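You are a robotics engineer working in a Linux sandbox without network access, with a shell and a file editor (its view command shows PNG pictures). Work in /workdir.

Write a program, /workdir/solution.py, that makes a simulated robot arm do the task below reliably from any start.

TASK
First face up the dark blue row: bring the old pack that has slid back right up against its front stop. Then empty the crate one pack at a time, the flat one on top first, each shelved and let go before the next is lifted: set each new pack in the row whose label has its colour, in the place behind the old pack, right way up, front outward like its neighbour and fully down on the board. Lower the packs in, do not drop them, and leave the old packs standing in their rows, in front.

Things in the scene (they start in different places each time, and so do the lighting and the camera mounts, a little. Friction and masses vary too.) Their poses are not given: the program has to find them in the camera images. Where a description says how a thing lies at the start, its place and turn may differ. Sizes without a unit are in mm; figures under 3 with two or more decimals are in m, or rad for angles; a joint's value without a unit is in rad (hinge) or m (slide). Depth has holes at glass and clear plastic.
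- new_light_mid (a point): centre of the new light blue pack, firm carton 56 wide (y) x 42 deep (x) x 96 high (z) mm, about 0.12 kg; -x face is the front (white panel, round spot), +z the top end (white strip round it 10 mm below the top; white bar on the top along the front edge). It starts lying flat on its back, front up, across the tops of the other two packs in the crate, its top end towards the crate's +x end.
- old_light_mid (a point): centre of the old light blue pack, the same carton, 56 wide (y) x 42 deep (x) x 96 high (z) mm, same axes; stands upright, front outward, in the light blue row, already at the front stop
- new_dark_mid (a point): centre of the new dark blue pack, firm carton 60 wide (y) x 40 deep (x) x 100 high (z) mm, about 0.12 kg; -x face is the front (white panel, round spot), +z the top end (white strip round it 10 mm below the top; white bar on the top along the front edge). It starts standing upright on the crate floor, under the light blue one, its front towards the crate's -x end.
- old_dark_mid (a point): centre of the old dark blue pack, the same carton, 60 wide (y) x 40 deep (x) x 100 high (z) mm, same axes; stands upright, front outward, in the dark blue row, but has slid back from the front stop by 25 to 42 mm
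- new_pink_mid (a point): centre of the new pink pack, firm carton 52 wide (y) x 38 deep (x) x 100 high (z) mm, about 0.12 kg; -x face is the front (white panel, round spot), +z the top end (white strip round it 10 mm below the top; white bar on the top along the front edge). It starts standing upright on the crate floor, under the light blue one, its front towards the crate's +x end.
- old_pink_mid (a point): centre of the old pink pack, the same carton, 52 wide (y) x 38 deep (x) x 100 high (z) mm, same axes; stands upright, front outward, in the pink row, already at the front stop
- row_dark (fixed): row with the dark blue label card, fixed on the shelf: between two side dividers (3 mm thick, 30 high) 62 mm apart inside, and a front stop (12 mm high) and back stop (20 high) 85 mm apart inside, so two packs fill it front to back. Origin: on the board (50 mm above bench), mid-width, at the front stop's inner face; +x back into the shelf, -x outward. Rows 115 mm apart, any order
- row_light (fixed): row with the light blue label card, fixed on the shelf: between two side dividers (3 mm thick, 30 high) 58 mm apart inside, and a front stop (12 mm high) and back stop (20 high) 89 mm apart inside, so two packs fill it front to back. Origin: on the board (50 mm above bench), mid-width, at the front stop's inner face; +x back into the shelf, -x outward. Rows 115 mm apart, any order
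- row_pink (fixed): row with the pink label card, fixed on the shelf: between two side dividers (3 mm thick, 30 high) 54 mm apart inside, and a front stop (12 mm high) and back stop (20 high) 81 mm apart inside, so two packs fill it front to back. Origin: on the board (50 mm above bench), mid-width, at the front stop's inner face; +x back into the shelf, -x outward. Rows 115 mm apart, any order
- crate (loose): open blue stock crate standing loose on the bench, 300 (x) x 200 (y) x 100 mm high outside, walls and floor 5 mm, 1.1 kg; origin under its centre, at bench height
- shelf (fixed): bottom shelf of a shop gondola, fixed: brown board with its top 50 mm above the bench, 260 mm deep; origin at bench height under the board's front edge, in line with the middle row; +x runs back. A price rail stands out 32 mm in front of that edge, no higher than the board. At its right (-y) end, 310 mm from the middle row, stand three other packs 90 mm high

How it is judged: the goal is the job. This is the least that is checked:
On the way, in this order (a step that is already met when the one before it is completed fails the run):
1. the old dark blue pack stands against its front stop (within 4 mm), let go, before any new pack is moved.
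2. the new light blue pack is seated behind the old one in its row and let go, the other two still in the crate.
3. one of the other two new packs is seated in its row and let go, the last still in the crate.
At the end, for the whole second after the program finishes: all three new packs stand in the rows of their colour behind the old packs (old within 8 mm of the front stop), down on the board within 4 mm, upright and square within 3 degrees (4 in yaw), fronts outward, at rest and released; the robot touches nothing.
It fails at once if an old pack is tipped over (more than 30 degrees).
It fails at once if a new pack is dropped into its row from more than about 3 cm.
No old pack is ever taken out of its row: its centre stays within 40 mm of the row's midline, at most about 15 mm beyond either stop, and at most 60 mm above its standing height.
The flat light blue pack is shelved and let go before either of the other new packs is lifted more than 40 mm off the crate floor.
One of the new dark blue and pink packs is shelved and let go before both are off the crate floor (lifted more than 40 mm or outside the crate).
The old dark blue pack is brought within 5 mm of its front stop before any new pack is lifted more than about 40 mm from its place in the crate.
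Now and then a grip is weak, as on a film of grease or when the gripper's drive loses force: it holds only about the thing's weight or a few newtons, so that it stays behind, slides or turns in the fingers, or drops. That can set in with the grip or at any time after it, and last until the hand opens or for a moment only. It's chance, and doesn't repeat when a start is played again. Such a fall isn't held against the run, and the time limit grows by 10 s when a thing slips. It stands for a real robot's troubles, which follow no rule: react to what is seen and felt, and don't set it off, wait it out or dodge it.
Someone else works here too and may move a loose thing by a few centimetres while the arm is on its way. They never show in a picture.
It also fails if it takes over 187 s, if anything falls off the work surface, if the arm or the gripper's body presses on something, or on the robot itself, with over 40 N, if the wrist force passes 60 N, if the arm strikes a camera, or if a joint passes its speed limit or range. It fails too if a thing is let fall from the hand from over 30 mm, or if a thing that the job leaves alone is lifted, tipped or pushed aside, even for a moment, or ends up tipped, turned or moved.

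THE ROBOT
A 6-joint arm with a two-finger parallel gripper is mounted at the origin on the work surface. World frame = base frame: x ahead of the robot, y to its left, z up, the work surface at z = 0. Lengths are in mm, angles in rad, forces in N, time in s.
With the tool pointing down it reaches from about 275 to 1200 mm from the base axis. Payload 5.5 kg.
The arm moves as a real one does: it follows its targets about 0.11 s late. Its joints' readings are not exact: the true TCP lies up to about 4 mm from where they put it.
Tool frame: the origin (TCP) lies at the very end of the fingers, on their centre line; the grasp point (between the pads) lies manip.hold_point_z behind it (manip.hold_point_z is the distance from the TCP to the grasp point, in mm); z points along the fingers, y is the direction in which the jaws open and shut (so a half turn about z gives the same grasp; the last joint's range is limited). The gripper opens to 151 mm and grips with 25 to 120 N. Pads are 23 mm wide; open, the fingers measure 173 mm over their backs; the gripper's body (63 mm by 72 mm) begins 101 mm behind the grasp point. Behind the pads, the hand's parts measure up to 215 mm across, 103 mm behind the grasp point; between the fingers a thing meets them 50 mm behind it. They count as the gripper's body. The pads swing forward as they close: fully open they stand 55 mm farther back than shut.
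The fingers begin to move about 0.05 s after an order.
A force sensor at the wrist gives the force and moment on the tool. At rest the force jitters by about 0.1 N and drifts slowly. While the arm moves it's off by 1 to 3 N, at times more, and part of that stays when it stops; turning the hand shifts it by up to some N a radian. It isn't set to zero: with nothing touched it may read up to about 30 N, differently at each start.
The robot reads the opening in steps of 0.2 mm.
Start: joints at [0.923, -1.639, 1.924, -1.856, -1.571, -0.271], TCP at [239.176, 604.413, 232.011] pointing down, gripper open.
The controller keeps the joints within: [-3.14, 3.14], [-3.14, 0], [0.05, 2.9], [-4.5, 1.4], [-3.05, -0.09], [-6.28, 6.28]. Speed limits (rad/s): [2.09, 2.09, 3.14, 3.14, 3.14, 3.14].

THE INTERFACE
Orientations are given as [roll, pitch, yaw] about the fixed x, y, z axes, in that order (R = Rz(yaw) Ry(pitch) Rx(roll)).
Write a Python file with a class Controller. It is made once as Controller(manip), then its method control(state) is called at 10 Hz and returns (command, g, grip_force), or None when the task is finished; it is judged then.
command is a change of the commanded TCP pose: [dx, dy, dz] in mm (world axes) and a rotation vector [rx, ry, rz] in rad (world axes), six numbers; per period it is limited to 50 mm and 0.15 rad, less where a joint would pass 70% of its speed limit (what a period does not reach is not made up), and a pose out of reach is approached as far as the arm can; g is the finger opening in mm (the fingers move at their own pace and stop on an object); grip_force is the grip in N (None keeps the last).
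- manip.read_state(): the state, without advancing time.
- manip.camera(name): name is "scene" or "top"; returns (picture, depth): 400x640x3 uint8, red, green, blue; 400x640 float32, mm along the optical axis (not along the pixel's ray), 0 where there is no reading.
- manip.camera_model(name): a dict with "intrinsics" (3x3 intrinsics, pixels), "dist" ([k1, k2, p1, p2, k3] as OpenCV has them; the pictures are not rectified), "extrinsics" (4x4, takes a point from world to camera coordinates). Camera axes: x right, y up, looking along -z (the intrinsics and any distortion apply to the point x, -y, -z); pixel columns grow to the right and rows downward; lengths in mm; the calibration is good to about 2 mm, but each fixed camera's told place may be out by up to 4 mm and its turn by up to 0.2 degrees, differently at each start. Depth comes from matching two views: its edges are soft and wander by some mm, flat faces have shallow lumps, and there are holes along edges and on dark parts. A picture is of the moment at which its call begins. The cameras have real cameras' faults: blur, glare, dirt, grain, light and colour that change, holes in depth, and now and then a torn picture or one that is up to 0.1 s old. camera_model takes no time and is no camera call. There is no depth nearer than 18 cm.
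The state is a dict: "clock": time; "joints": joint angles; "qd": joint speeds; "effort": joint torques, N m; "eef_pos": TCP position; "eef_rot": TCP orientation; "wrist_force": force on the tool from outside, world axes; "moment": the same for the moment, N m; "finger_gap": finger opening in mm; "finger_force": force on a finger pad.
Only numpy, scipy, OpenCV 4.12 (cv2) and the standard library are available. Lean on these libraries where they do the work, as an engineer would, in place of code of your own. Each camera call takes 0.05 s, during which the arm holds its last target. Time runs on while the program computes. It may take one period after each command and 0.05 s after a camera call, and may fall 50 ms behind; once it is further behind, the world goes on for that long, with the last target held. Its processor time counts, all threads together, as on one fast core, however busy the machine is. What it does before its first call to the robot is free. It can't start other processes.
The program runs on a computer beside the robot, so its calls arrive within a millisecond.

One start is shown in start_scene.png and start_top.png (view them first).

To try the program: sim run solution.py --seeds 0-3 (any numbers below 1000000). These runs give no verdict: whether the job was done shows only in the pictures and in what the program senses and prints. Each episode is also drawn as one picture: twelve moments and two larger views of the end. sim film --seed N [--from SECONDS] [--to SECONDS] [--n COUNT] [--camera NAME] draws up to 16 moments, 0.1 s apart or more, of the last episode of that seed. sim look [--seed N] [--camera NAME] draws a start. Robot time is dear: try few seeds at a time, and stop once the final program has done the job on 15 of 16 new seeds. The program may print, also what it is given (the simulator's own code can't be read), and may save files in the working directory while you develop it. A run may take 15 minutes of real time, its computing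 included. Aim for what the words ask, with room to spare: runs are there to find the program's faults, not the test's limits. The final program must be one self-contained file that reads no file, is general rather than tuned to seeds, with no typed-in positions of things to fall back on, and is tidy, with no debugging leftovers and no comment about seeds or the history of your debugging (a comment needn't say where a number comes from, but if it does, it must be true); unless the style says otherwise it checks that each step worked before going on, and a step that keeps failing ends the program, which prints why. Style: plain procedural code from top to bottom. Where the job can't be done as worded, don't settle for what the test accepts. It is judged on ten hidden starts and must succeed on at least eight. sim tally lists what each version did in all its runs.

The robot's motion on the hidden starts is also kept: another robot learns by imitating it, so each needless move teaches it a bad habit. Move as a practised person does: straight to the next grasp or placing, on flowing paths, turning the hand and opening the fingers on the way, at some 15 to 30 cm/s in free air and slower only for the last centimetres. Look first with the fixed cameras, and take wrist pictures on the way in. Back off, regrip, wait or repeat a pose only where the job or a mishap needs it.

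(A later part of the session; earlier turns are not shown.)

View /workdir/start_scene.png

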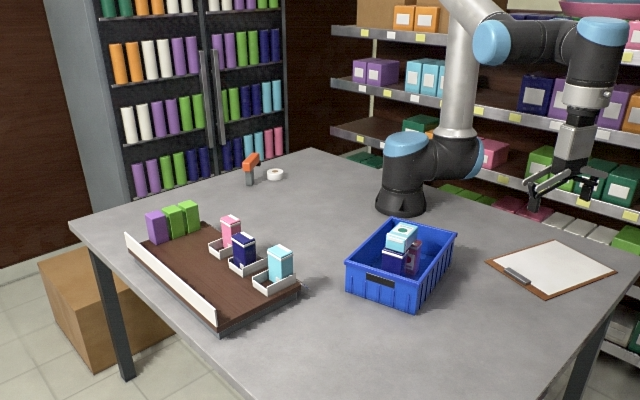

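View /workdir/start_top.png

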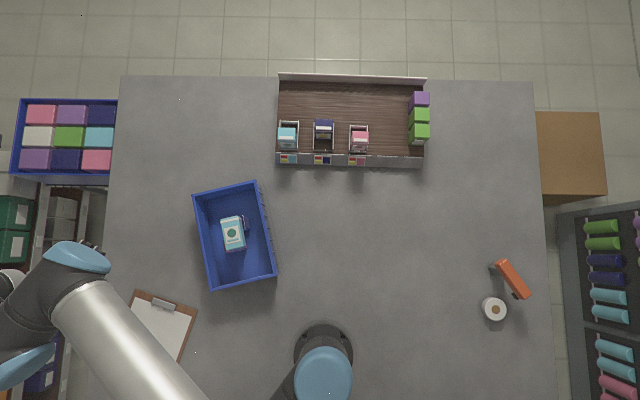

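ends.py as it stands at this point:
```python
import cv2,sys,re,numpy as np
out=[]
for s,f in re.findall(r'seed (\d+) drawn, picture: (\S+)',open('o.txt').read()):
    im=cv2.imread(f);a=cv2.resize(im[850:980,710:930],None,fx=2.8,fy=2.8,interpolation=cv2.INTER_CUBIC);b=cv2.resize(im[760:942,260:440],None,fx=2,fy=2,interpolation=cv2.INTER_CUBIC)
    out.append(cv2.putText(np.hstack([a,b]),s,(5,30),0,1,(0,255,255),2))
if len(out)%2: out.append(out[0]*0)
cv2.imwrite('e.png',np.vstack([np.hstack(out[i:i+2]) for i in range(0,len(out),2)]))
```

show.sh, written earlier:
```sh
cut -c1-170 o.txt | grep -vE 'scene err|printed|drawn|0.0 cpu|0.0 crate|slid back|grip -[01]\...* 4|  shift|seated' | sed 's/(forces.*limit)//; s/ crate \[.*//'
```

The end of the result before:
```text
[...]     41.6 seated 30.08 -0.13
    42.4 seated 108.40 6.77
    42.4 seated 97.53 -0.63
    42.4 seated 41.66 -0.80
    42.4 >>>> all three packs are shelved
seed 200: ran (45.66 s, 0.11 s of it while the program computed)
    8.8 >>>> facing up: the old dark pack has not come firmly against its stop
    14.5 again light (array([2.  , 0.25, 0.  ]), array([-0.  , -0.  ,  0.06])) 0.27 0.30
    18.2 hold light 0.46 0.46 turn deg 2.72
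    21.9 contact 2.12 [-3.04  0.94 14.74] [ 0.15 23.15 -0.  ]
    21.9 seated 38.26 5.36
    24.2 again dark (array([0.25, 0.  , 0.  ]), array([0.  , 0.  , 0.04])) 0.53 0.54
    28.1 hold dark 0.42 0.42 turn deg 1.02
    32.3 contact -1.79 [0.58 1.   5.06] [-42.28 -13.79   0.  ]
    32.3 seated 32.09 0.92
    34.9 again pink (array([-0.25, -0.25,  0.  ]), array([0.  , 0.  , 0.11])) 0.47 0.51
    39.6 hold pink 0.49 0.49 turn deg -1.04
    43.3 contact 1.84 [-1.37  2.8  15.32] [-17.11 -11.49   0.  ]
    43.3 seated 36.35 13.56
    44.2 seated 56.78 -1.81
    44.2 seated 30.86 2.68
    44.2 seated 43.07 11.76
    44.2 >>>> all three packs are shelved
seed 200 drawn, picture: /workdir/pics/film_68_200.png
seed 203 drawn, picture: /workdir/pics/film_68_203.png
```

```bash
cd /workdir; rm -f data/i* data/r*; md5sum solution.py; sim run solution.py --seeds 300-307 > o.txt 2>&1; sh show.sh; python3 ends.py
```

View /workdir/e.png

```text
9351d9d0dc08d6c59a8871c8b12e218e  solution.py
seed 300: ran (41.43 s, 0.12 s of it while the program computed)
  peaks : {'wrist_N': 26.94, 'joint_speed': 0.57}
    all three packs are shelved
seed 301: ran (46.53 s, 0.12 s of it while the program computed)
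  peaks : {'wrist_N': 20.31, 'joint_speed': 0.28}
    all three packs are shelved
seed 302: ran (46.65 s, 0.1 s of it while the program computed)
  peaks : {'wrist_N': 37.28, 'joint_speed': 0.54}
    the light pack has shifted in the fingers
    all three packs are shelved
seed 303: ran (44.02 s, 0.12 s of it while the program computed)
  peaks : {'wrist_N': 22.79, 'joint_speed': 0.31}
    all three packs are shelved
seed 304: ran (44.24 s, 0.14 s of it while the program computed)
  peaks : {'wrist_N': 18.09, 'joint_speed': 0.4}
    all three packs are shelved
seed 305: ran (42.92 s, 0.12 s of it while the program computed)
  peaks : {'wrist_N': 22.07, 'joint_speed': 0.36}
    all three packs are shelved
seed 306: ran (42.03 s, 0.12 s of it while the program computed)
  peaks : {'wrist_N': 21.35, 'joint_speed': 0.54}
    all three packs are shelved
seed 307: ran (44.52 s, 0.12 s of it while the program computed)
  peaks : {'wrist_N': 22.85, 'joint_speed': 0.38}
    all three packs are shelved
8 run
```

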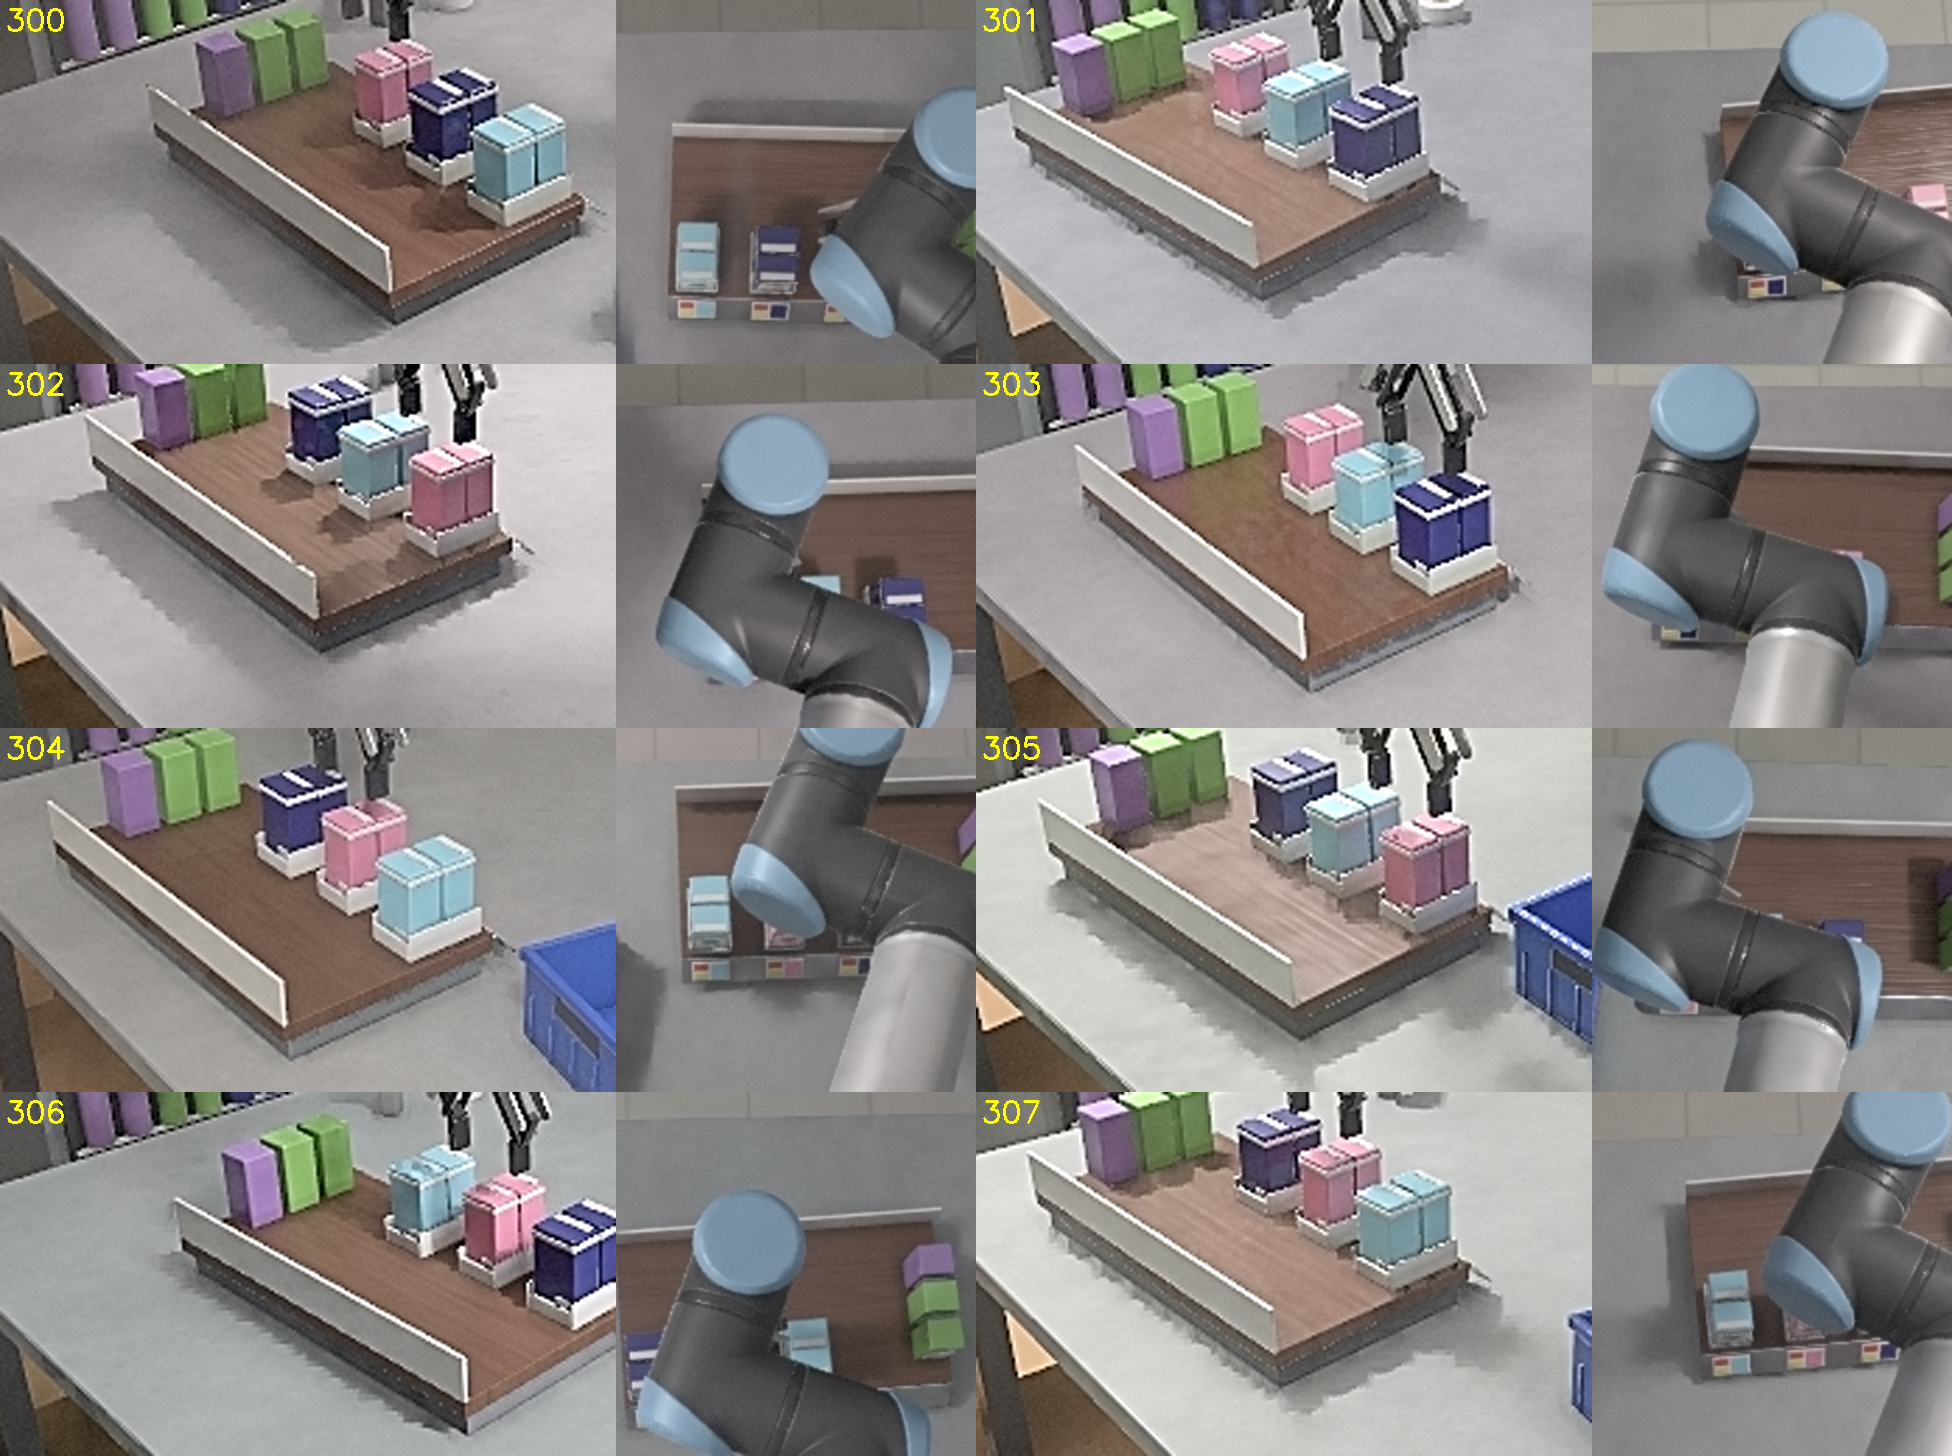

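```bash
cd /workdir && md5sum solution.py && sim run solution.py --seeds 308-315 > o.txt 2>&1; sh show.sh; python3 ends.py
```

```text
9351d9d0dc08d6c59a8871c8b12e218e  solution.py
seed 308: ran (43.25 s, 0.15 s of it while the program computed)
  peaks : {'wrist_N': 23.7, 'joint_speed': 0.56}
    all three packs are shelved
seed 309: ran (45.24 s, 0.14 s of it while the program computed)
  peaks : {'wrist_N': 12.81, 'joint_speed': 0.32}
    all three packs are shelved
seed 310: ran (42.23 s, 0.13 s of it while the program computed)
  peaks : {'wrist_N': 23.03, 'joint_speed': 0.41}
    all three packs are shelved
seed 311: ran (38.94 s, 0.14 s of it while the program computed)
  peaks : {'wrist_N': 14.44, 'joint_speed': 0.57}
    all three packs are shelved
seed 312: ran (45.3 s, 0.1 s of it while the program computed)
  peaks : {'wrist_N': 35.43, 'joint_speed': 0.35}
    all three packs are shelved
seed 313: ran (40.71 s, 0.11 s of it while the program computed)
  peaks : {'wrist_N': 24.89, 'joint_speed': 0.33}
    all three packs are shelved
seed 314: ran (50.68 s, 0.13 s of it while the program computed)
  peaks : {'wrist_N': 25.91, 'joint_speed': 0.32}
    facing up: the old dark pack has not come firmly against its stop
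    all three packs are shelved
seed 315: ran (43.44 s, 0.09 s of it while the program computed)
  peaks : {'wrist_N': 18.39, 'joint_speed': 0.55}
    the light pack has shifted in the fingers
    all three packs are shelved
8 run
```

View /workdir/e.png

```bash
cd /workdir && sim tally | tail -20; cat o.txt | head -40; cat solution.py
```

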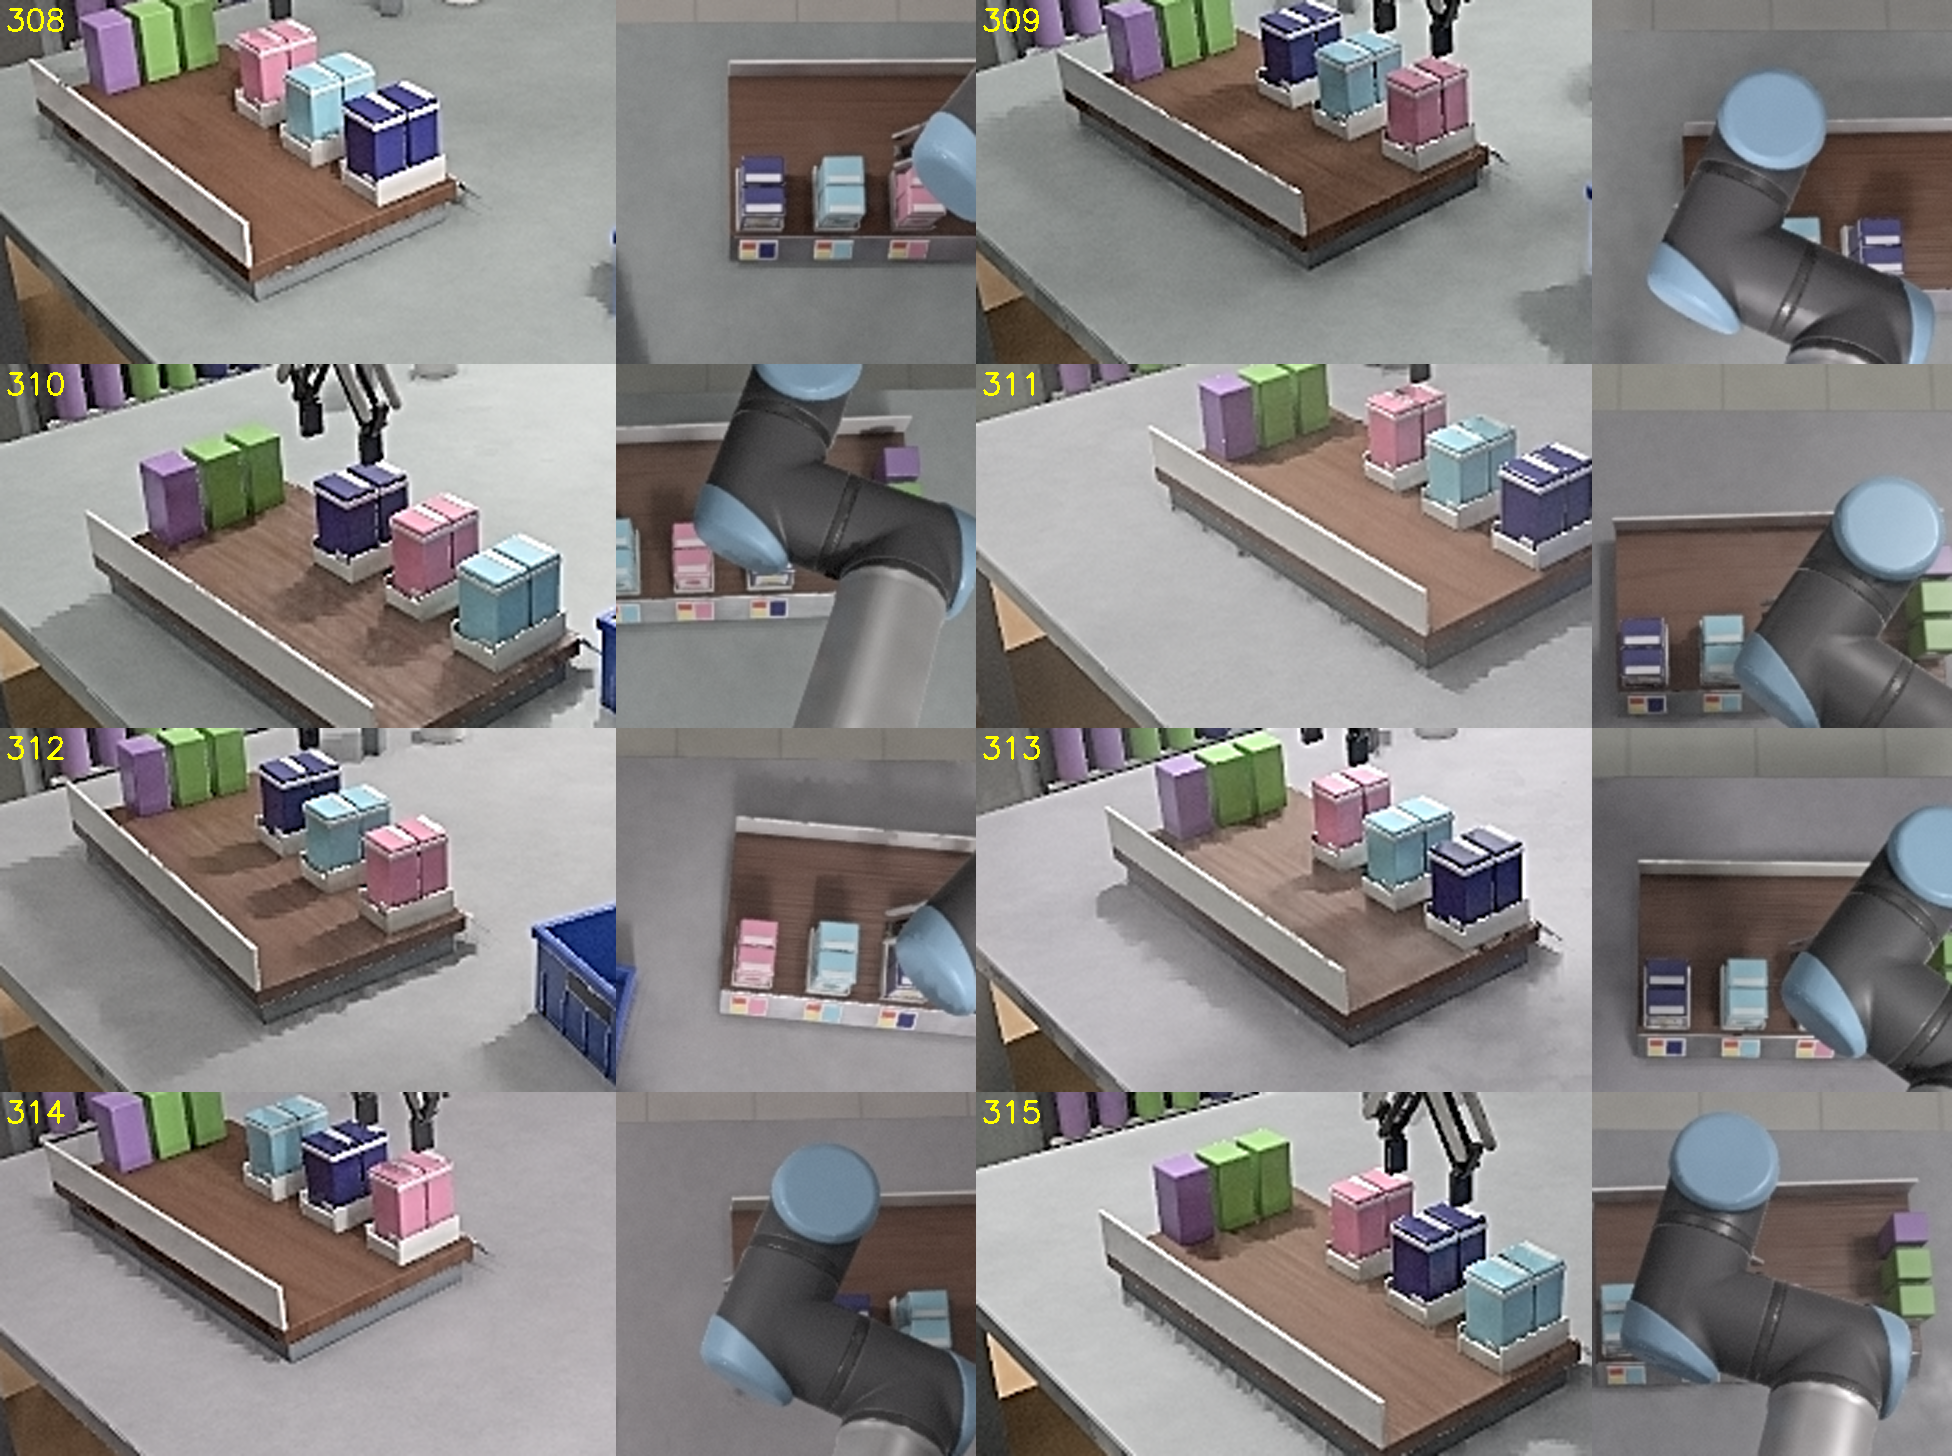

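```text
versions 1-5: 14 runs
version 6, devp.py: 4 runs, on seeds 1,4-6; peak wrist force 26 N, highest fall 0 mm, largest shift of a thing to be left alone 0 mm
version 7, dev.py: 8 runs, on seeds 5-12; peak wrist force 31 N, highest fall 0 mm, largest shift of a thing to be left alone 0 mm
version 8, devx.py: 4 runs, on seeds 13-16; peak wrist force 40 N, highest fall 160 mm, largest shift of a thing to be left alone 0 mm
version 9, devx.py: 4 runs, on seeds 17-20; peak wrist force 37 N, highest fall 0 mm, largest shift of a thing to be left alone 0 mm
version 10, devx.py: 6 runs, on seeds 21-26; peak wrist force 60 N, highest fall 154 mm, largest shift of a thing to be left alone 0 mm
version 11, solution.py: 8 runs, on seeds 100-107; peak wrist force 28 N, highest fall 0 mm, largest shift of a thing to be left alone 0 mm
version 12, devx.py: 3 runs, on seeds 101,105,107; peak wrist force 25 N, highest fall 0 mm, largest shift of a thing to be left alone 0 mm
version 13, devx.py: 3 runs, on seeds 27-29; peak wrist force 70 N, highest fall 2 mm, largest shift of a thing to be left alone 0 mm
version 14, solution.py: 8 runs, on seeds 200-207; peak wrist force 24 N, highest fall 0 mm, largest shift of a thing to be left alone 0 mm
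version 15, devx.py: 4 runs, on seeds 200,203,206-207; peak wrist force 24 N, highest fall 0 mm, largest shift of a thing to be left alone 0 mm
version 16, devx.py: 2 runs, on seeds 200,203; peak wrist force 24 N, highest fall 0 mm, largest shift of a thing to be left alone 0 mm
version 17, solution.py as it stands: 16 runs, on seeds 300-315; peak wrist force 37 N, highest fall 0 mm, largest shift of a thing to be left alone 0 mm
seed 308: ran (43.25 s, 0.15 s of it while the program computed)
  peaks (forces smoothed over 0.04 s; joint_speed as a share of its limit): {'wrist_N': 23.7, 'joint_speed': 0.56}
  printed:
    all three packs are shelved
seed 309: ran (45.24 s, 0.14 s of it while the program computed)
  peaks (forces smoothed over 0.04 s; joint_speed as a share of its limit): {'wrist_N': 12.81, 'joint_speed': 0.32}
  printed:
    all three packs are shelved
seed 310: ran (42.23 s, 0.13 s of it while the program computed)
  peaks (forces smoothed over 0.04 s; joint_speed as a share of its limit): {'wrist_N': 23.03, 'joint_speed': 0.41}
  printed:
    all three packs are shelved
seed 311: ran (38.94 s, 0.14 s of it while the program computed)
  peaks (forces smoothed over 0.04 s; joint_speed as a share of its limit): {'wrist_N': 14.44, 'joint_speed': 0.57}
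  printed:
    all three packs are shelved
seed 312: ran (45.3 s, 0.1 s of it while the program computed)
  peaks (forces smoothed over 0.04 s; joint_speed as a share of its limit): {'wrist_N': 35.43, 'joint_speed': 0.35}
  printed:
    all three packs are shelved
seed 313: ran (40.71 s, 0.11 s of it while the program computed)
  peaks (forces smoothed over 0.04 s; joint_speed as a share of its limit): {'wrist_N': 24.89, 'joint_speed': 0.33}
  printed:
    all three packs are shelved
seed 314: ran (50.68 s, 0.13 s of it while the program computed)
  peaks (forces smoothed over 0.04 s; joint_speed as a share of its limit): {'wrist_N': 25.91, 'joint_speed': 0.32}
  printed:
    facing up: the old dark pack has not come firmly against its stop
    all three packs are shelved
seed 315: ran (43.44 s, 0.09 s of it while the program computed)
  peaks (forces smoothed over 0.04 s; joint_speed as a share of its limit): {'wrist_N': 18.39, 'joint_speed': 0.55}
  printed:
    the light pack has shifted in the fingers
    all three packs are shelved
seed 308 drawn, picture: /workdir/pics/film_84_308.png
seed 309 drawn, picture: /workdir/pics/film_84_309.png
seed 310 drawn, picture: /workdir/pics/film_84_310.png
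seed 311 drawn, picture: /workdir/pics/film_84_311.png
seed 312 drawn, picture: /workdir/pics/film_84_312.png
seed 313 drawn, picture: /workdir/pics/film_84_313.png
"""Face up the dark blue row, then shelve the three packs from the crate.

The packs are found by fitting a model of the carton to the pictures of the two fixed cameras.
The rows are narrower than the cameras' error, so they are felt for while the old pack is faced
up, and each new pack is measured in the hand, against the old ones, before it is lowered.
Lengths are in mm, angles in rad, forces in N. A pose is a 4x4 matrix.
"""
import itertools
from collections import deque
from types import SimpleNamespace

import cv2
import numpy as np
from scipy.optimize import least_squares
from scipy.spatial.distance import cdist
from scipy.spatial.transform import Rotation
from scipy.special import expit, softmax

cv2.setNumThreads(1)

X, Y, Z = np.eye(3)
SIZE = {"light": np.array([42., 56., 96.]),
        "dark": np.array([40., 60., 100.]),
        "pink": np.array([38., 52., 100.])}
HUE = {"light": (140, 185, 212), "dark": (222, 241, 260),      # least, usual, most, in degrees
       "pink": (268, 335, 370), "crate": (205, 226, 248)}
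BOARD, CRATE_FLOOR = 50., 5.                  # heights above the bench
DIVIDER, BACK_STOP = 30., 20.                 # heights above the board
ROW_PITCH, SIDE_PLAY, DEPTH_PLAY = 115., 2., 5.
CRATE = np.array([300., 200., 100.])
CORNERS = np.array(list(itertools.product((-.5, .5), repeat=3)))
SUNK = 42.                                    # foot of a standing pack that is hidden or shaded
CLEARLY_SEEN = .4                             # least score of a fit that is acted on
SMALL_TURN = .055                             # of a pack in the fingers: too small to be sure of
STRAY_POINTS = 5                              # depth points that do not yet make an obstacle

PERIOD = .1
FAST, BRISK, NEAR, CREEP = 280., 190., 110., 13.      # mm/s
TURN_SPEED = np.array([1., 1., 1.3])          # rad/s about x, y and z
FIRM, GENTLE = 45., 25.                       # grips: to square a pack in the pads, to lower it
WRIST = 395.                                  # from the TCP back to where moments are measured
MAX_TILT = np.radians(70)                     # of the hand from straight down
GRASP_DEPTH = 18.                             # of the grasp point from a pack's end
FINGER_ROOM = 30.                             # opening beyond a pack's width
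CLEAR = 175.                                  # TCP height at which the fingers clear shelved packs
PAD_STIFFNESS = 45.                           # N/mm, sideways on a held pack
TRIES = 6


class Mishap(Exception):
    """A step has gone wrong and can be tried again."""


class JobFailed(Exception):
    """The job cannot go on."""


# ---------------------------------------------------------------- poses

def pose(position=(0, 0, 0), turn=(0, 0, 0)):
    result = np.eye(4)
    result[:3, :3] = Rotation.from_rotvec(turn).as_matrix()
    result[:3, 3] = position
    return result


def moved(start, shift=(0, 0, 0), turn=(0, 0, 0)):
    """The pose shifted, and turned about its own origin, in world axes."""
    result = pose(turn=turn) @ start
    result[:3, 3] = start[:3, 3] + shift
    return result


def to_world(frame, points):
    return points @ frame[:3, :3].T + frame[:3, 3]


def to_local(frame, points):
    return (points - frame[:3, 3]) @ frame[:3, :3]


def difference(start, end):
    """The shift and the turn that lead from one pose to another."""
    turn = Rotation.from_matrix(end[:3, :3] @ start[:3, :3].T).as_rotvec()
    return end[:3, 3] - start[:3, 3], turn


def close_to(start, end, distance, angle):
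    shift, turn = difference(start, end)
    return np.linalg.norm(shift) < distance and np.linalg.norm(turn) < angle


def grid(*axes):
    return np.stack(np.meshgrid(*axes, indexing="ij"), -1).reshape(-1, len(axes))


# ---------------------------------------------------------------- cameras

def set_up_camera(manip, name):
    model = manip.camera_model(name)
    intrinsics, place = model["intrinsics"], np.linalg.inv(model["extrinsics"])
    matrix = intrinsics @ np.diag([1, -1, -1]) @ place[:3, :3].T
    rows, columns = np.mgrid[:400, :640]
    rays = np.dstack([columns, rows, np.ones_like(rows)]) @ np.linalg.inv(matrix).T
    maps = cv2.initUndistortRectifyMap(intrinsics, model["dist"], None, intrinsics, (640, 400),
                                       cv2.CV_32FC1)
    return SimpleNamespace(name=name, matrix=matrix, eye=place[:3, 3], rays=np.float32(rays),
                           maps=maps, bench=None)


def middle_of(frames):
    """The median of three frames, which drops a torn one, or else the only frame."""
    if len(frames) == 1:
        return frames[0]
    a, b, c = frames
    return np.maximum(np.minimum(a, b), np.minimum(np.maximum(a, b), c))


def look(manip, camera, careful=False):
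    """An undistorted view, its depth scale and white balance taken from the grey bench."""
    pictures, depths = zip(*[manip.camera(camera.name) for _ in range(3 if careful else 1)])
    picture = cv2.remap(middle_of(pictures), *camera.maps, cv2.INTER_CUBIC)
    depth = cv2.remap(middle_of(depths), *camera.maps, cv2.INTER_NEAREST)
    bench_depth = np.float32(-camera.eye[2]) / np.minimum(camera.rays[..., 2], -1e-3)
    bench = np.abs((depth - bench_depth) * camera.rays[..., 2]) < 14
    if camera.bench is None:
        outline = cv2.convexHull(cv2.findNonZero(np.uint8(blobs(bench)[0])))
        camera.bench = cv2.fillConvexPoly(np.zeros(bench.shape, np.uint8), outline, 1) > 0
    bench &= camera.bench
    depth *= np.median(bench_depth[bench][::20] / depth[bench][::20])
    grey = np.array(cv2.mean(picture, np.uint8(bench))[:3])
    picture = cv2.transform(cv2.GaussianBlur(np.float32(picture), (0, 0), .6), np.diag(1 / grey))
    hsv = cv2.cvtColor(cv2.blur(picture, (3, 3)), cv2.COLOR_RGB2HSV)
    return SimpleNamespace(camera=camera, picture=picture, hsv=hsv, depth=depth, colours={})


def likeness(view, name):
    """How much each pixel has the named thing's colour: 1 it has, 0 it has not, 0.5 can't tell."""
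    if name not in view.colours:
        least, _, most = HUE[name]
        hue, saturation, value = cv2.split(view.hsv)
        match = np.clip(.5 + np.minimum(hue - least, most - hue) / 12, 0, 1)
        coloured = np.clip((saturation - .05) / .08, 0, 1)
        washed_out = np.float32(value > .8) * (.5 if name in ("light", "pink") else 0)
        view.colours[name] = coloured * match + (1 - coloured) * washed_out
    return view.colours[name]


def cloud(view):
    return np.float32(view.camera.eye) + view.camera.rays * view.depth[..., None]


def project(camera, points):
    """Pixels and depths of world points."""
    image = (points - camera.eye) @ camera.matrix.T
    return np.float32(image[..., :2] / image[..., 2:]), image[..., 2]


def depth_beyond(view, points):
    """How far behind some points the surface seen lies; 0 if there are no readings."""
    pixels, depths = project(view.camera, points)
    seen = cv2.remap(view.depth, pixels[None], None, cv2.INTER_NEAREST)[0]
    return np.median((seen - depths)[seen > 0]) if seen.any() else 0.


def blobs(mask, least=40):
    """The connected parts of a mask, the largest first."""
    _, labels, stats, _ = cv2.connectedComponentsWithStats(np.uint8(mask))
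    areas = stats[1:, cv2.CC_STAT_AREA]
    return [labels == i + 1 for i in np.argsort(-areas)[:10] if areas[i] >= least]


# ---------------------------------------------------------------- fitting a carton to pictures

def carton_model(size):
    """Points on a carton's faces, along its edges and on either side of its white marks."""
    half = size / 2
    d, w, h = half
    normals = np.vstack([np.eye(3), -np.eye(3)])
    surface, surface_face, edge, along, edge_faces, marks = [], [], [], [], [], []
    for face, normal in enumerate(normals):
        points = grid(*[[n * r] if n else np.linspace(5 - r, r - 5, int(r / 6.2))
                        for n, r in zip(normal, half)])
        surface += list(points)
        surface_face += [face] * len(points)
    for a, b in itertools.combinations(range(6), 2):
        direction = np.cross(normals[a], normals[b])
        reach = np.abs(direction) @ half
        for step in np.linspace(4 - reach, reach - 4, int(reach / 2.7)):
            edge.append((normals[a] + normals[b]) * half + step * direction)
            along.append(edge[-1] + direction)
            edge_faces.append((a, b))
    borders = [(3, (-d, 0, .4 * h), .7 * w * Y, -Z), (3, (-d, 0, -.6 * h), .7 * w * Y, Z),
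               (3, (-d, .8 * w, -.1 * h), .4 * h * Z, -Y),
               (3, (-d, -.8 * w, -.1 * h), .4 * h * Z, Y),
               (2, (14 - d, 0, h), .7 * w * Y, -X), (2, (14 - d, 0, h), .6 * w * Y, -X)]
    for face in (0, 1, 3, 4):
        middle, reach = normals[face] * half, .85 * np.cross(Z, normals[face]) * half
        borders += [(face, middle + (h - 7) * Z, reach, -Z),
                    (face, middle + (h - 13) * Z, reach, Z)]
    for face, middle, reach, to_white in borders:
        marks += [(face, middle + step * reach, 2.5 * to_white) for step in np.linspace(-1, 1, 6)]
    for angle in np.linspace(0, 2 * np.pi, 14, endpoint=False):
        outward = np.array([0, np.cos(angle), np.sin(angle)])
        marks.append((3, -d * X + 13 * outward, 2.5 * outward))
    mark_face, mark, to_white = map(np.array, zip(*marks))
    surface, surface_face = np.array(surface), np.array(surface_face)
    white = ((np.abs(surface[:, 2] - h + 10) < 7) | ((surface_face == 2) & (surface[:, 0] < 0))
             | ((surface_face == 3) & (np.abs(surface[:, 2] + .1 * h) < .55 * h)))
    groups = [surface, edge, along, mark + to_white, mark - to_white]
    return SimpleNamespace(points=[np.float32(np.c_[g, np.ones(len(g))].T) for g in groups],
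                           normals=normals, half=half, surface_face=surface_face, plain=~white,
                           edge_faces=np.array(edge_faces).T, mark_face=mark_face)


MODEL = {name: carton_model(size) for name, size in SIZE.items()}


def weighted(values, weights, doubt=1e-6):
    return (values * weights).sum(1) / (weights.sum(1) + doubt)


def agreement(view, name, poses):
    """How well each pose of a pack explains a view: about 1 at best, 0 if it is out of sight."""
    model, camera = MODEL[name], view.camera
    matrices = np.float32(np.c_[camera.matrix, -camera.matrix @ camera.eye] @ poses)
    to_eye = np.einsum("nij,ni->nj", poses[:, :3, :3], camera.eye - poses[:, :3, 3])
    facing = to_eye @ model.normals.T - np.tile(model.half, 2)
    facing = np.float32(np.maximum(facing, 0) / np.linalg.norm(to_eye, axis=1, keepdims=True))

    def pixels(points):
        image = (matrices.reshape(-1, 4) @ points).reshape(len(poses), 3, -1)
        return image[:, 0] / image[:, 2], image[:, 1] / image[:, 2], image[:, 2]

    def beyond(u, v, depth):
        seen = cv2.remap(view.depth, u, v, cv2.INTER_NEAREST)
        return np.where(seen > 0, seen - depth, np.float32(10))

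    def colour(u, v, _=None):
        return cv2.remap(view.picture, u, v, cv2.INTER_LINEAR)

    surface, edge, along, white, plain = map(pixels, model.points)
    gap, weights = beyond(*surface), facing[:, model.surface_face] ** 2
< truncated lines 297-954 >
...et_go(job, max(width, job.state["finger_gap"]))
        raise Mishap("the fingers have not closed on the pack's sides")
    job.held = width


def let_go(job, width):
    job.held, job.opening = 0., width + FINGER_ROOM
    for _ in range(10):
        yield from tick(job)
        if job.state["finger_gap"] > width + 3:
            return
    raise JobFailed("the fingers do not open")


# ---------------------------------------------------------------- facing up

def grip_in_row(job, zero, across, width):
    """Close on a pack that stands between dividers, centring on it once one pad touches."""
    while job.opening > width + 1:
        job.opening -= 3
        yield from tick(job)
        push = felt(job, zero, job.sent[:3, 3]) @ across
        if abs(push) > .4:
            off_centre = max(job.state["finger_gap"] - width, 0) / 2 + abs(push) / 10
            yield from nudge(job, np.sign(push) * off_centre * across)
            yield from tick(job)
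            break
    yield from close_fingers(job, width)


def feel_row_middle(job, zero, row):
    """Touch both dividers with the held pack; returns the row's midline as an offset from `row`."""
    across, touches = row[:3, 1], []

    def push():
        return felt(job, zero, job.sent[:3, 3] - 25 * Z) @ across

    for _ in range(20):
        if abs(push()) < 4:
            break
        yield from nudge(job, across * push() / 25)
    first = -1 if push() > 0 else 1
    for side in (first, -first):
        for _ in range(20):
            if -side * push() > 1.2:
                break
            yield from nudge(job, .6 * side * across)
        touches.append(to_local(row, job.state["eef_pos"])[1] + push() / PAD_STIFFNESS)
    if abs(abs(touches[0] - touches[1]) - SIDE_PLAY) > 1.2:
        raise Mishap("the old pack is not held firm and square")
    return np.mean(touches)


def pull_to_stop(job, zero, row, way):
    """Draw the held pack along the midline; returns the way left, and whether it met the stop.

    A light drag on the way means that the pack trails in the fingers: pulling on would tip it.
    """
    end, dragging = to_local(row, job.sent[:3, 3])[0] - way, 0
    for count in itertools.count(1):
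        x, y, _ = to_local(row, job.sent[:3, 3])
        step = np.clip((x - end) / 2, 1, min(1.5 * count, 5))
        yield from nudge(job, row[:3, :3] @ [-step, -y, 0])
        left = to_local(row, job.state["eef_pos"])[0] - end
        drag, rub, _ = felt(job, zero, job.sent[:3, 3] - 40 * Z) @ row[:3, :3]
        stopped = drag - abs(rub) > 1.5 or drag > 10
        dragging = dragging + 1 if drag - abs(rub) > .35 else 0
        if stopped or dragging > (1 if left > 5 else 3) or left < -9:
            return left, stopped


def face_up(job):
    """Bring the old dark pack to its front stop, and learn by touch where the rows are."""
    _, width, height = SIZE["dark"]
    across, front = job.rows["dark"][:3, 1], place_in_row(job, "dark", False)

    def grasp():
        return grasp_pose(job, to_world(job.old["dark"], (height / 2 - 30) * Z), -Z, across, width)

    if job.held:
        yield from nudge(job, -2 * Z)
        yield from let_go(job, width)
    job.opening = width + FINGER_ROOM
    if not close_to(job.goal, grasp(), 60, .1):
        yield from arc(job, moved(grasp(), 95 * Z), leave=0 * Z)
        yield from line(job, moved(grasp(), 55 * Z), BRISK)
        seen = slid_back(job, look(job.manip, job.scene))
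        if seen is not None and not close_to(front @ pose(seen * X), job.old["dark"], 7, 1):
            job.old["dark"] = front @ pose(seen * X)
    yield from line(job, grasp(), NEAR)
    yield from settle(job)
    job.opening = width + 22
    yield from tick(job)
    zero = wrench(job)
    yield from grip_in_row(job, zero, across, width)
    yield from nudge(job, 2.5 * Z)
    yield from tick(job)
    shift_all_seen(job, across * (yield from feel_row_middle(job, zero, job.rows["dark"])))

    front = place_in_row(job, "dark", False)
    way = to_local(front, job.old["dark"][:3, 3])[0]
    left, stopped = yield from pull_to_stop(job, zero, job.rows["dark"], way)
    yield from nudge(job, job.state["eef_pos"] - job.sent[:3, 3] - 2 * Z)
    yield from let_go(job, width)
    seen = slid_back(job, look_past_fingers(job))
    if seen is not None and abs(seen - left) > 8:
        left = seen
    if left > 3 or not stopped:
        job.old["dark"] = front @ pose(max(left, 0) * X)
        raise Mishap("the old dark pack has not come firmly against its stop")
    job.old["dark"] = front


# ---------------------------------------------------------------- shelving

def locate(job, name, disturbed):
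    """Find a new pack. The arm steps aside only if the pack can't be made out from where it is."""
    if disturbed:
        yield from rise(job, CLEAR)
        yield from settle(job, 2)
        scene = look(job.manip, job.scene, True)
        check_old_packs(job, scene)
        seen, score = fit([scene], name, job.last[name])
        if score > .3 and close_to(seen, job.last[name], 8, .16):
            return job.last[name]
    away = .75 if disturbed and job.goal[1, 3] < -100 else -.5
    for viewpoint in (None, None, pose(turn=away * Z) @ job.goal, job.home)[disturbed:]:
        if viewpoint is not None:
            yield from arc(job, moved(viewpoint, max(CLEAR + 30 - viewpoint[2, 3], 0) * Z))
            yield from settle(job)
        top, scene = look(job.manip, job.top, True), look(job.manip, job.scene)
        yield from rise(job, CLEAR)
        place = find_new_pack(job, name, top, scene)
        if place is not None:
            if name == "light" and not disturbed:
                expect_packs(job, place[:3, 2])
            job.last[name] = place
            return place
        yield from settle(job)
    raise Mishap(f"the new {name} pack is not to be seen")


def look_again(job, name, place, cameras):
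    """The pack's pose as the hand comes in: a new one if someone has moved it."""
    views = [look(job.manip, camera) for camera in cameras]
    _, stayed = best_of(views, name, slid_and_turned(place, Z, grid([-3, 0, 3], [-3, 0, 3], [0])))
    seen, score = fit(views, name, place, reach=56)
    if close_to(place, seen, 9, .35) or score < max(.12, stayed + .06):
        return place
    return polish(views, name, seen)


def pick(job, name, place):
    """Grip a pack and lift it clear."""
    _, grasp, width, opening = choose_grasp(job, name, place, obstacles(job))
    if grasp is None:
        raise JobFailed(f"the hand cannot get at the {name} pack")
    hold, job.opening = np.linalg.inv(grasp) @ place, opening
    back = (Z - grasp[:3, 2]) / np.linalg.norm(Z - grasp[:3, 2])
    above = moved(grasp, 100 * back)
    above[2, 3] = max(above[2, 3], CRATE[2] + 70)
    yield from arc(job, above, arrive=60 * Z)
    yield from line(job, moved(grasp, 55 * back), BRISK)
    seen = look_again(job, name, place, [job.scene, job.top] if grasp[2, 2] > -.8 else [job.scene])
    if seen is not place:
        print(f"the {name} pack has been moved")
        yield from tick(job, job.sent, smooth=False)
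        job.last[name], grasp = seen, seen @ np.linalg.inv(hold)
        yield from line(job, moved(grasp, 70 * back), NEAR)
    yield from line(job, grasp, NEAR)
    yield from settle(job)
    yield from close_fingers(job, width)
    job.hold = hold
    edge = CRATE[2] if crate_margin(job.crate, seen[:3, 3]) > 0 else BOARD + SIZE["dark"][2]
    yield from rise(job, grasp[2, 3] + max(60, edge + 20 - lowest(name, seen)))


def carry(job, name, hover, loose):
    """Bring the held pack to a pose in the air; returns the hold as seen there, or None."""
    yield from arc(job, hover @ np.linalg.inv(job.hold), leave=80 * Z, arrive=30 * Z)
    job.grip = GENTLE
    yield from settle(job, 1)
    return measure_hold(job, name, job.hold, loose)


def sink(job, zero, hold, name):
    """Creep down, giving way sideways, until the pack's foot bears on something.

    Returns the foot's height above the board and where, from its middle, it bears.
    """
    def foot(hand):
        return to_world(hand @ hold, -SIZE[name][2] / 2 * Z)

    bearing = 0
    while True:
        height = foot(hand_pose(job.state))[2] - BOARD
        push = felt(job, zero, foot(job.sent))
        load = push[2] - np.hypot(*push[:2])
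        bearing = bearing + 1 if load > (.9 if bearing else 1.7) else 0
        free_run = 3 < height < BACK_STOP - 5         # nothing there on which to rest lightly
        if load > 5 or push[2] > 12 or (bearing > 3 and not free_run):
            break
        if height < -7:                               # it is sliding up the fingers unfelt
            break
        speed = CREEP / 3 if bearing else CREEP
        give = np.clip(push / 10, -.5, .5) * (np.abs(push) > .4) * (not bearing)
        yield from nudge(job, [give[0], give[1], -speed * PERIOD])
    first = wrench(job)
    yield from nudge(job, min(push[2] / 12, 1.2) * Z)
    force, moment = ((first + wrench(job)) / 2 - zero).reshape(2, 3)
    moment -= np.cross(foot(job.sent) - to_world(job.sent, -WRIST * Z), force)
    return height, np.cross(Z, moment) / max(force[2], 1)


def lower_into_row(job, name, hold, forward):
    """Lower the pack behind the old one, stepping off a divider or the back stop if it catches.

    It is aimed `forward` of its place, for the old pack yields and the stop does not.
    Returns whether it has come to stand on the board.
    """
    seat = place_in_row(job, name, True)
    back, across, _ = seat[:3, :3].T
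    seated = moved(seat, -forward * back) @ np.linalg.inv(hold)
    yield from line(job, moved(seated, 5 * back + (DIVIDER + 25) * Z), BRISK)
    yield from line(job, moved(seated, (DIVIDER + 4) * Z), NEAR)
    yield from settle(job)
    yield from nudge(job, -CREEP * PERIOD * Z)
    zero, last_side, sidestep = wrench(job), 0, 1.2
    for _ in range(8):
        height, bears = yield from sink(job, zero, hold, name)
        if height < BACK_STOP - 5:
            if rides_high(job, name):
                break
            shift_all_seen(job, across * (difference(seated, job.sent)[0] @ across) / 2)
            return True
        if height > DIVIDER + 6:
            break
        aside = -1.5 * back
        if height > (DIVIDER + BACK_STOP) / 2:
            side = np.sign(bears @ across)
            sidestep = max(sidestep / 2, .5) if side == -last_side else sidestep
            aside, last_side = -side * sidestep * across, side
        yield from nudge(job, (seated[2, 3] + height + 1.2 - job.sent[2, 3]) * Z)
        yield from nudge(job, aside)
        yield from tick(job)
    return False


def put_down(job, name):
    """Stand or lay the held pack on the bench."""
    for _ in range(3):
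        job.last[name] = rest = choose_rest(job, name, job.hold)
        seen = yield from carry(job, name, moved(rest, 150 * Z), loose=False)
        if seen is None:
            break
        as_planned, job.hold = close_to(seen, job.hold, 25, .15), seen
        if as_planned:
            break
    else:
        raise Mishap("the pack keeps turning in the fingers")
    yield from line(job, moved(rest, 8 * Z) @ np.linalg.inv(job.hold), BRISK)
    yield from settle(job, 2)
    zero = wrench(job)
    for _ in range(40):
        yield from nudge(job, -.6 * Z)
        if (wrench(job) - zero)[2] > 2:
            break
    yield from nudge(job, .6 * Z)
    yield from let_go(job, job.held)


def shelve(job, name, disturbed):
    """One try at taking a new pack from where it is to its place in the row."""
    seat = place_in_row(job, name, True)
    if not job.held:
        place = yield from locate(job, name, disturbed)
        if close_to(place, seat, 7, .1):
            return
        yield from pick(job, name, place)
    hover = seat @ pose((8, 0, SIZE[name][2] + 28))
    shifts = refusals = 0
    for attempt in range(4):
        if 2 in (shifts, refusals) or not fits_row(job, name, job.hold):
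            break
        seen = yield from carry(job, name, hover, loose=attempt > 0)
        if seen is None:
            continue
        upright, job.hold = close_to(seen, job.hold, 25, SMALL_TURN), seen
        if not upright or not fits_row(job, name, job.hold):
            print(f"the {name} pack has shifted in the fingers")
            shifts += 1
            continue
        if (yield from lower_into_row(job, name, job.hold, forward=2 + refusals)):
            yield from let_go(job, job.held)
            return
        print(f"the {name} pack will not go down into its row")
        refusals += 1
        yield from rise(job, (hover @ np.linalg.inv(job.hold))[2, 3] - 20)
    yield from put_down(job, name)
    raise Mishap("the pack needs a better grasp")


# ---------------------------------------------------------------- the job

def keep_trying(job, what, step):
    """Run step(is_a_retry) until it ends without a mishap."""
    for attempt in range(TRIES):
        try:
            yield from step(attempt > 0) or ()        # a step that only looks returns None
            return
        except Mishap as mishap:
            print(f"{what}: {mishap}")
    raise JobFailed(f"{what} has failed {TRIES} times")


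def restock(job):
    try:
        yield from keep_trying(job, "looking", lambda _: survey(job))
        yield from keep_trying(job, "facing up", lambda _: face_up(job))
        for name in job.order:
            yield from keep_trying(job, f"shelving {name}", lambda again: shelve(job, name, again))
            job.shelved.append(name)
            job.contents = np.empty((0, 3))
        yield from rise(job, CLEAR)
        yield from settle(job)
        check_old_packs(job, look(job.manip, job.scene))
        for name in job.shelved:
            if rides_high(job, name):
                raise JobFailed(f"the new {name} pack is not seen down on the board")
        print("all three packs are shelved")
    except (JobFailed, Mishap) as failure:
        print(f"stopped: {failure}")


class Controller:
    def __init__(self, manip):
        state = manip.read_state()
        home = hand_pose(state)
        self.job = SimpleNamespace(
            manip=manip, state=state, home=home, tare=state["wrist_force"],
            top=set_up_camera(manip, "top"), scene=set_up_camera(manip, "scene"),
            goal=home, trail=deque([home] * 4, maxlen=4), sent=home,      # see tick
            opening=state["finger_gap"], grip=FIRM,
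            held=0., hold=None,               # the width gripped; the pack's pose in the tool frame
            crate=None, rows={}, old={},      # poses of the crate, the rows and the old packs
            last={}, order=[], shelved=[],    # the new packs: where last known, to do, done
            skyline=None, clutter=None, contents=np.empty((0, 3)))        # what is in the way
        self.commands = restock(self.job)

    def control(self, state):
        self.job.state = state
        return next(self.commands, None)
```

```bash
cd /workdir && sim film --seed 314 --from 34 --to 50 --n 6 --camera top; sim film --seed 311 --from 22 --to 38 --n 6 --camera top
```

```text
picture: /workdir/pics/part_4_314.png
picture: /workdir/pics/part_5_311.png
```

View /workdir/pics/part_4_314.png

View /workdir/pics/part_5_311.png

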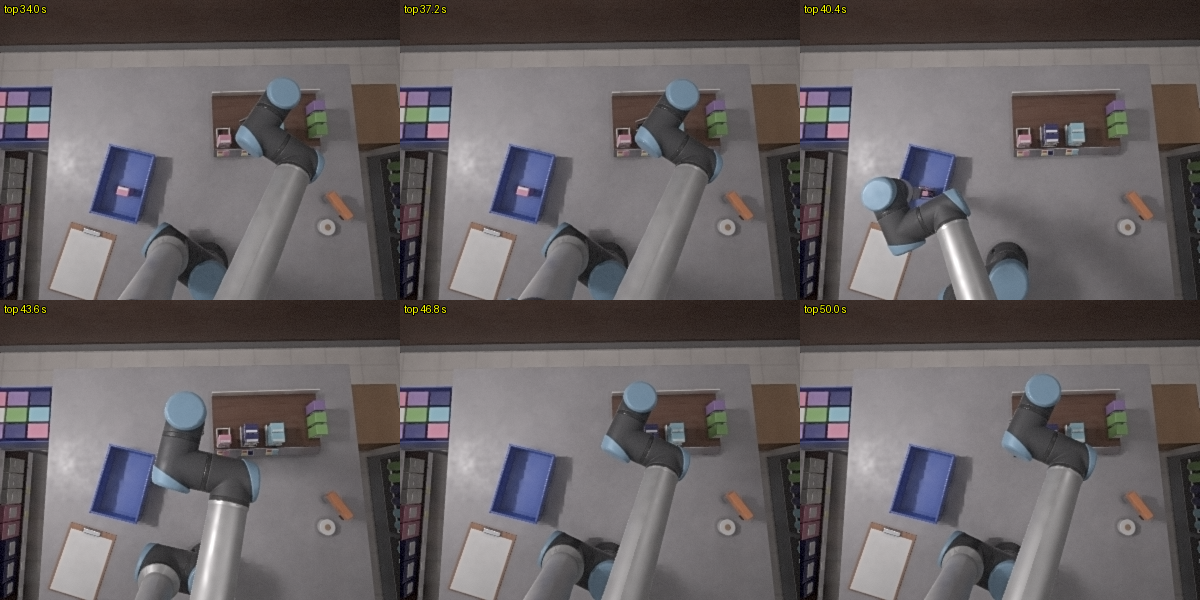

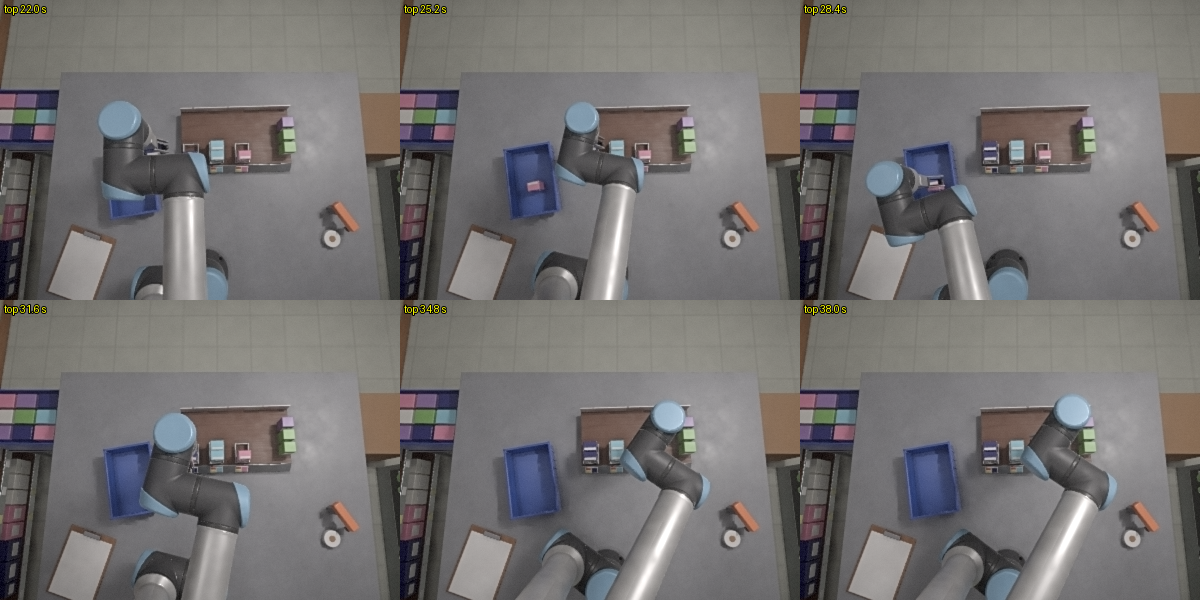

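```bash
cd /workdir && python3 -c "
import cv2,numpy as np
e=cv2.imread('e.png')
def c(x,y): return cv2.resize(e[y-60:y+60,x-60:x+60],None,fx=4,fy=4,interpolation=cv2.INTER_CUBIC)
cv2.imwrite('z.png',np.hstack([c(412,1190),c(1460,460),c(1695,655),c(1405,430)]))"
```

View /workdir/z.png

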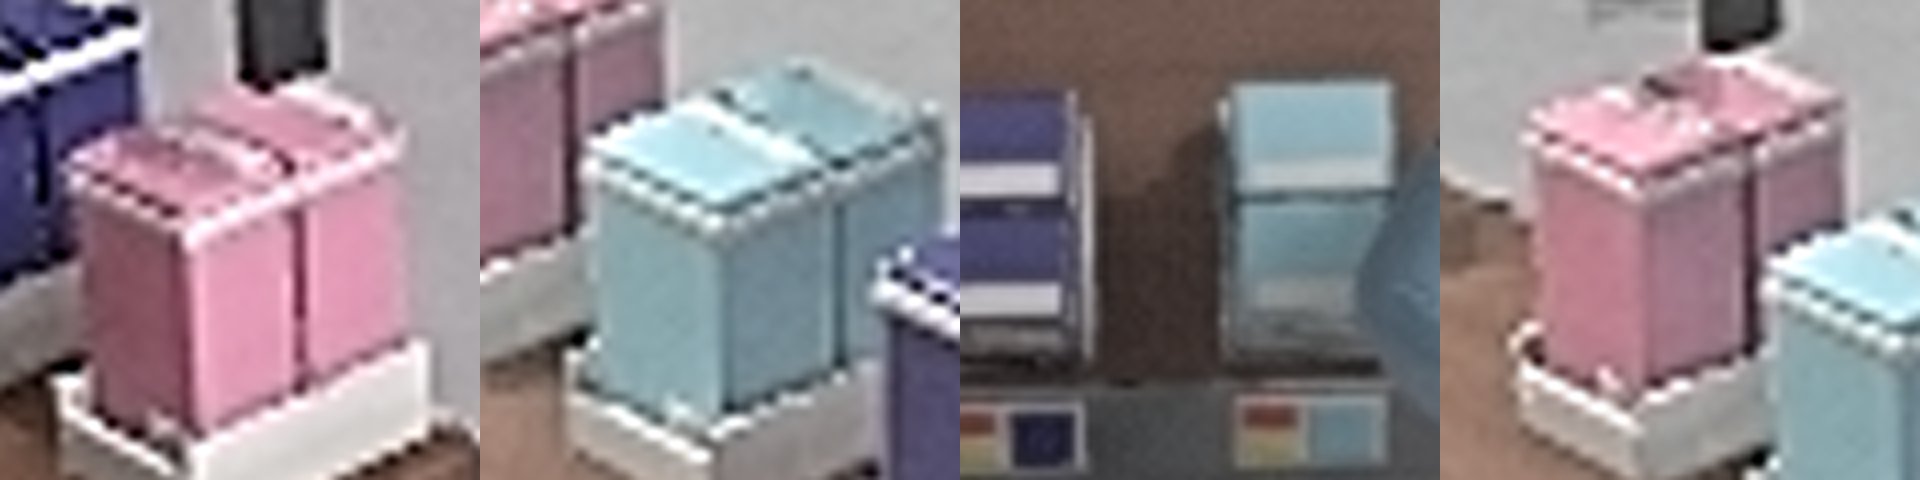

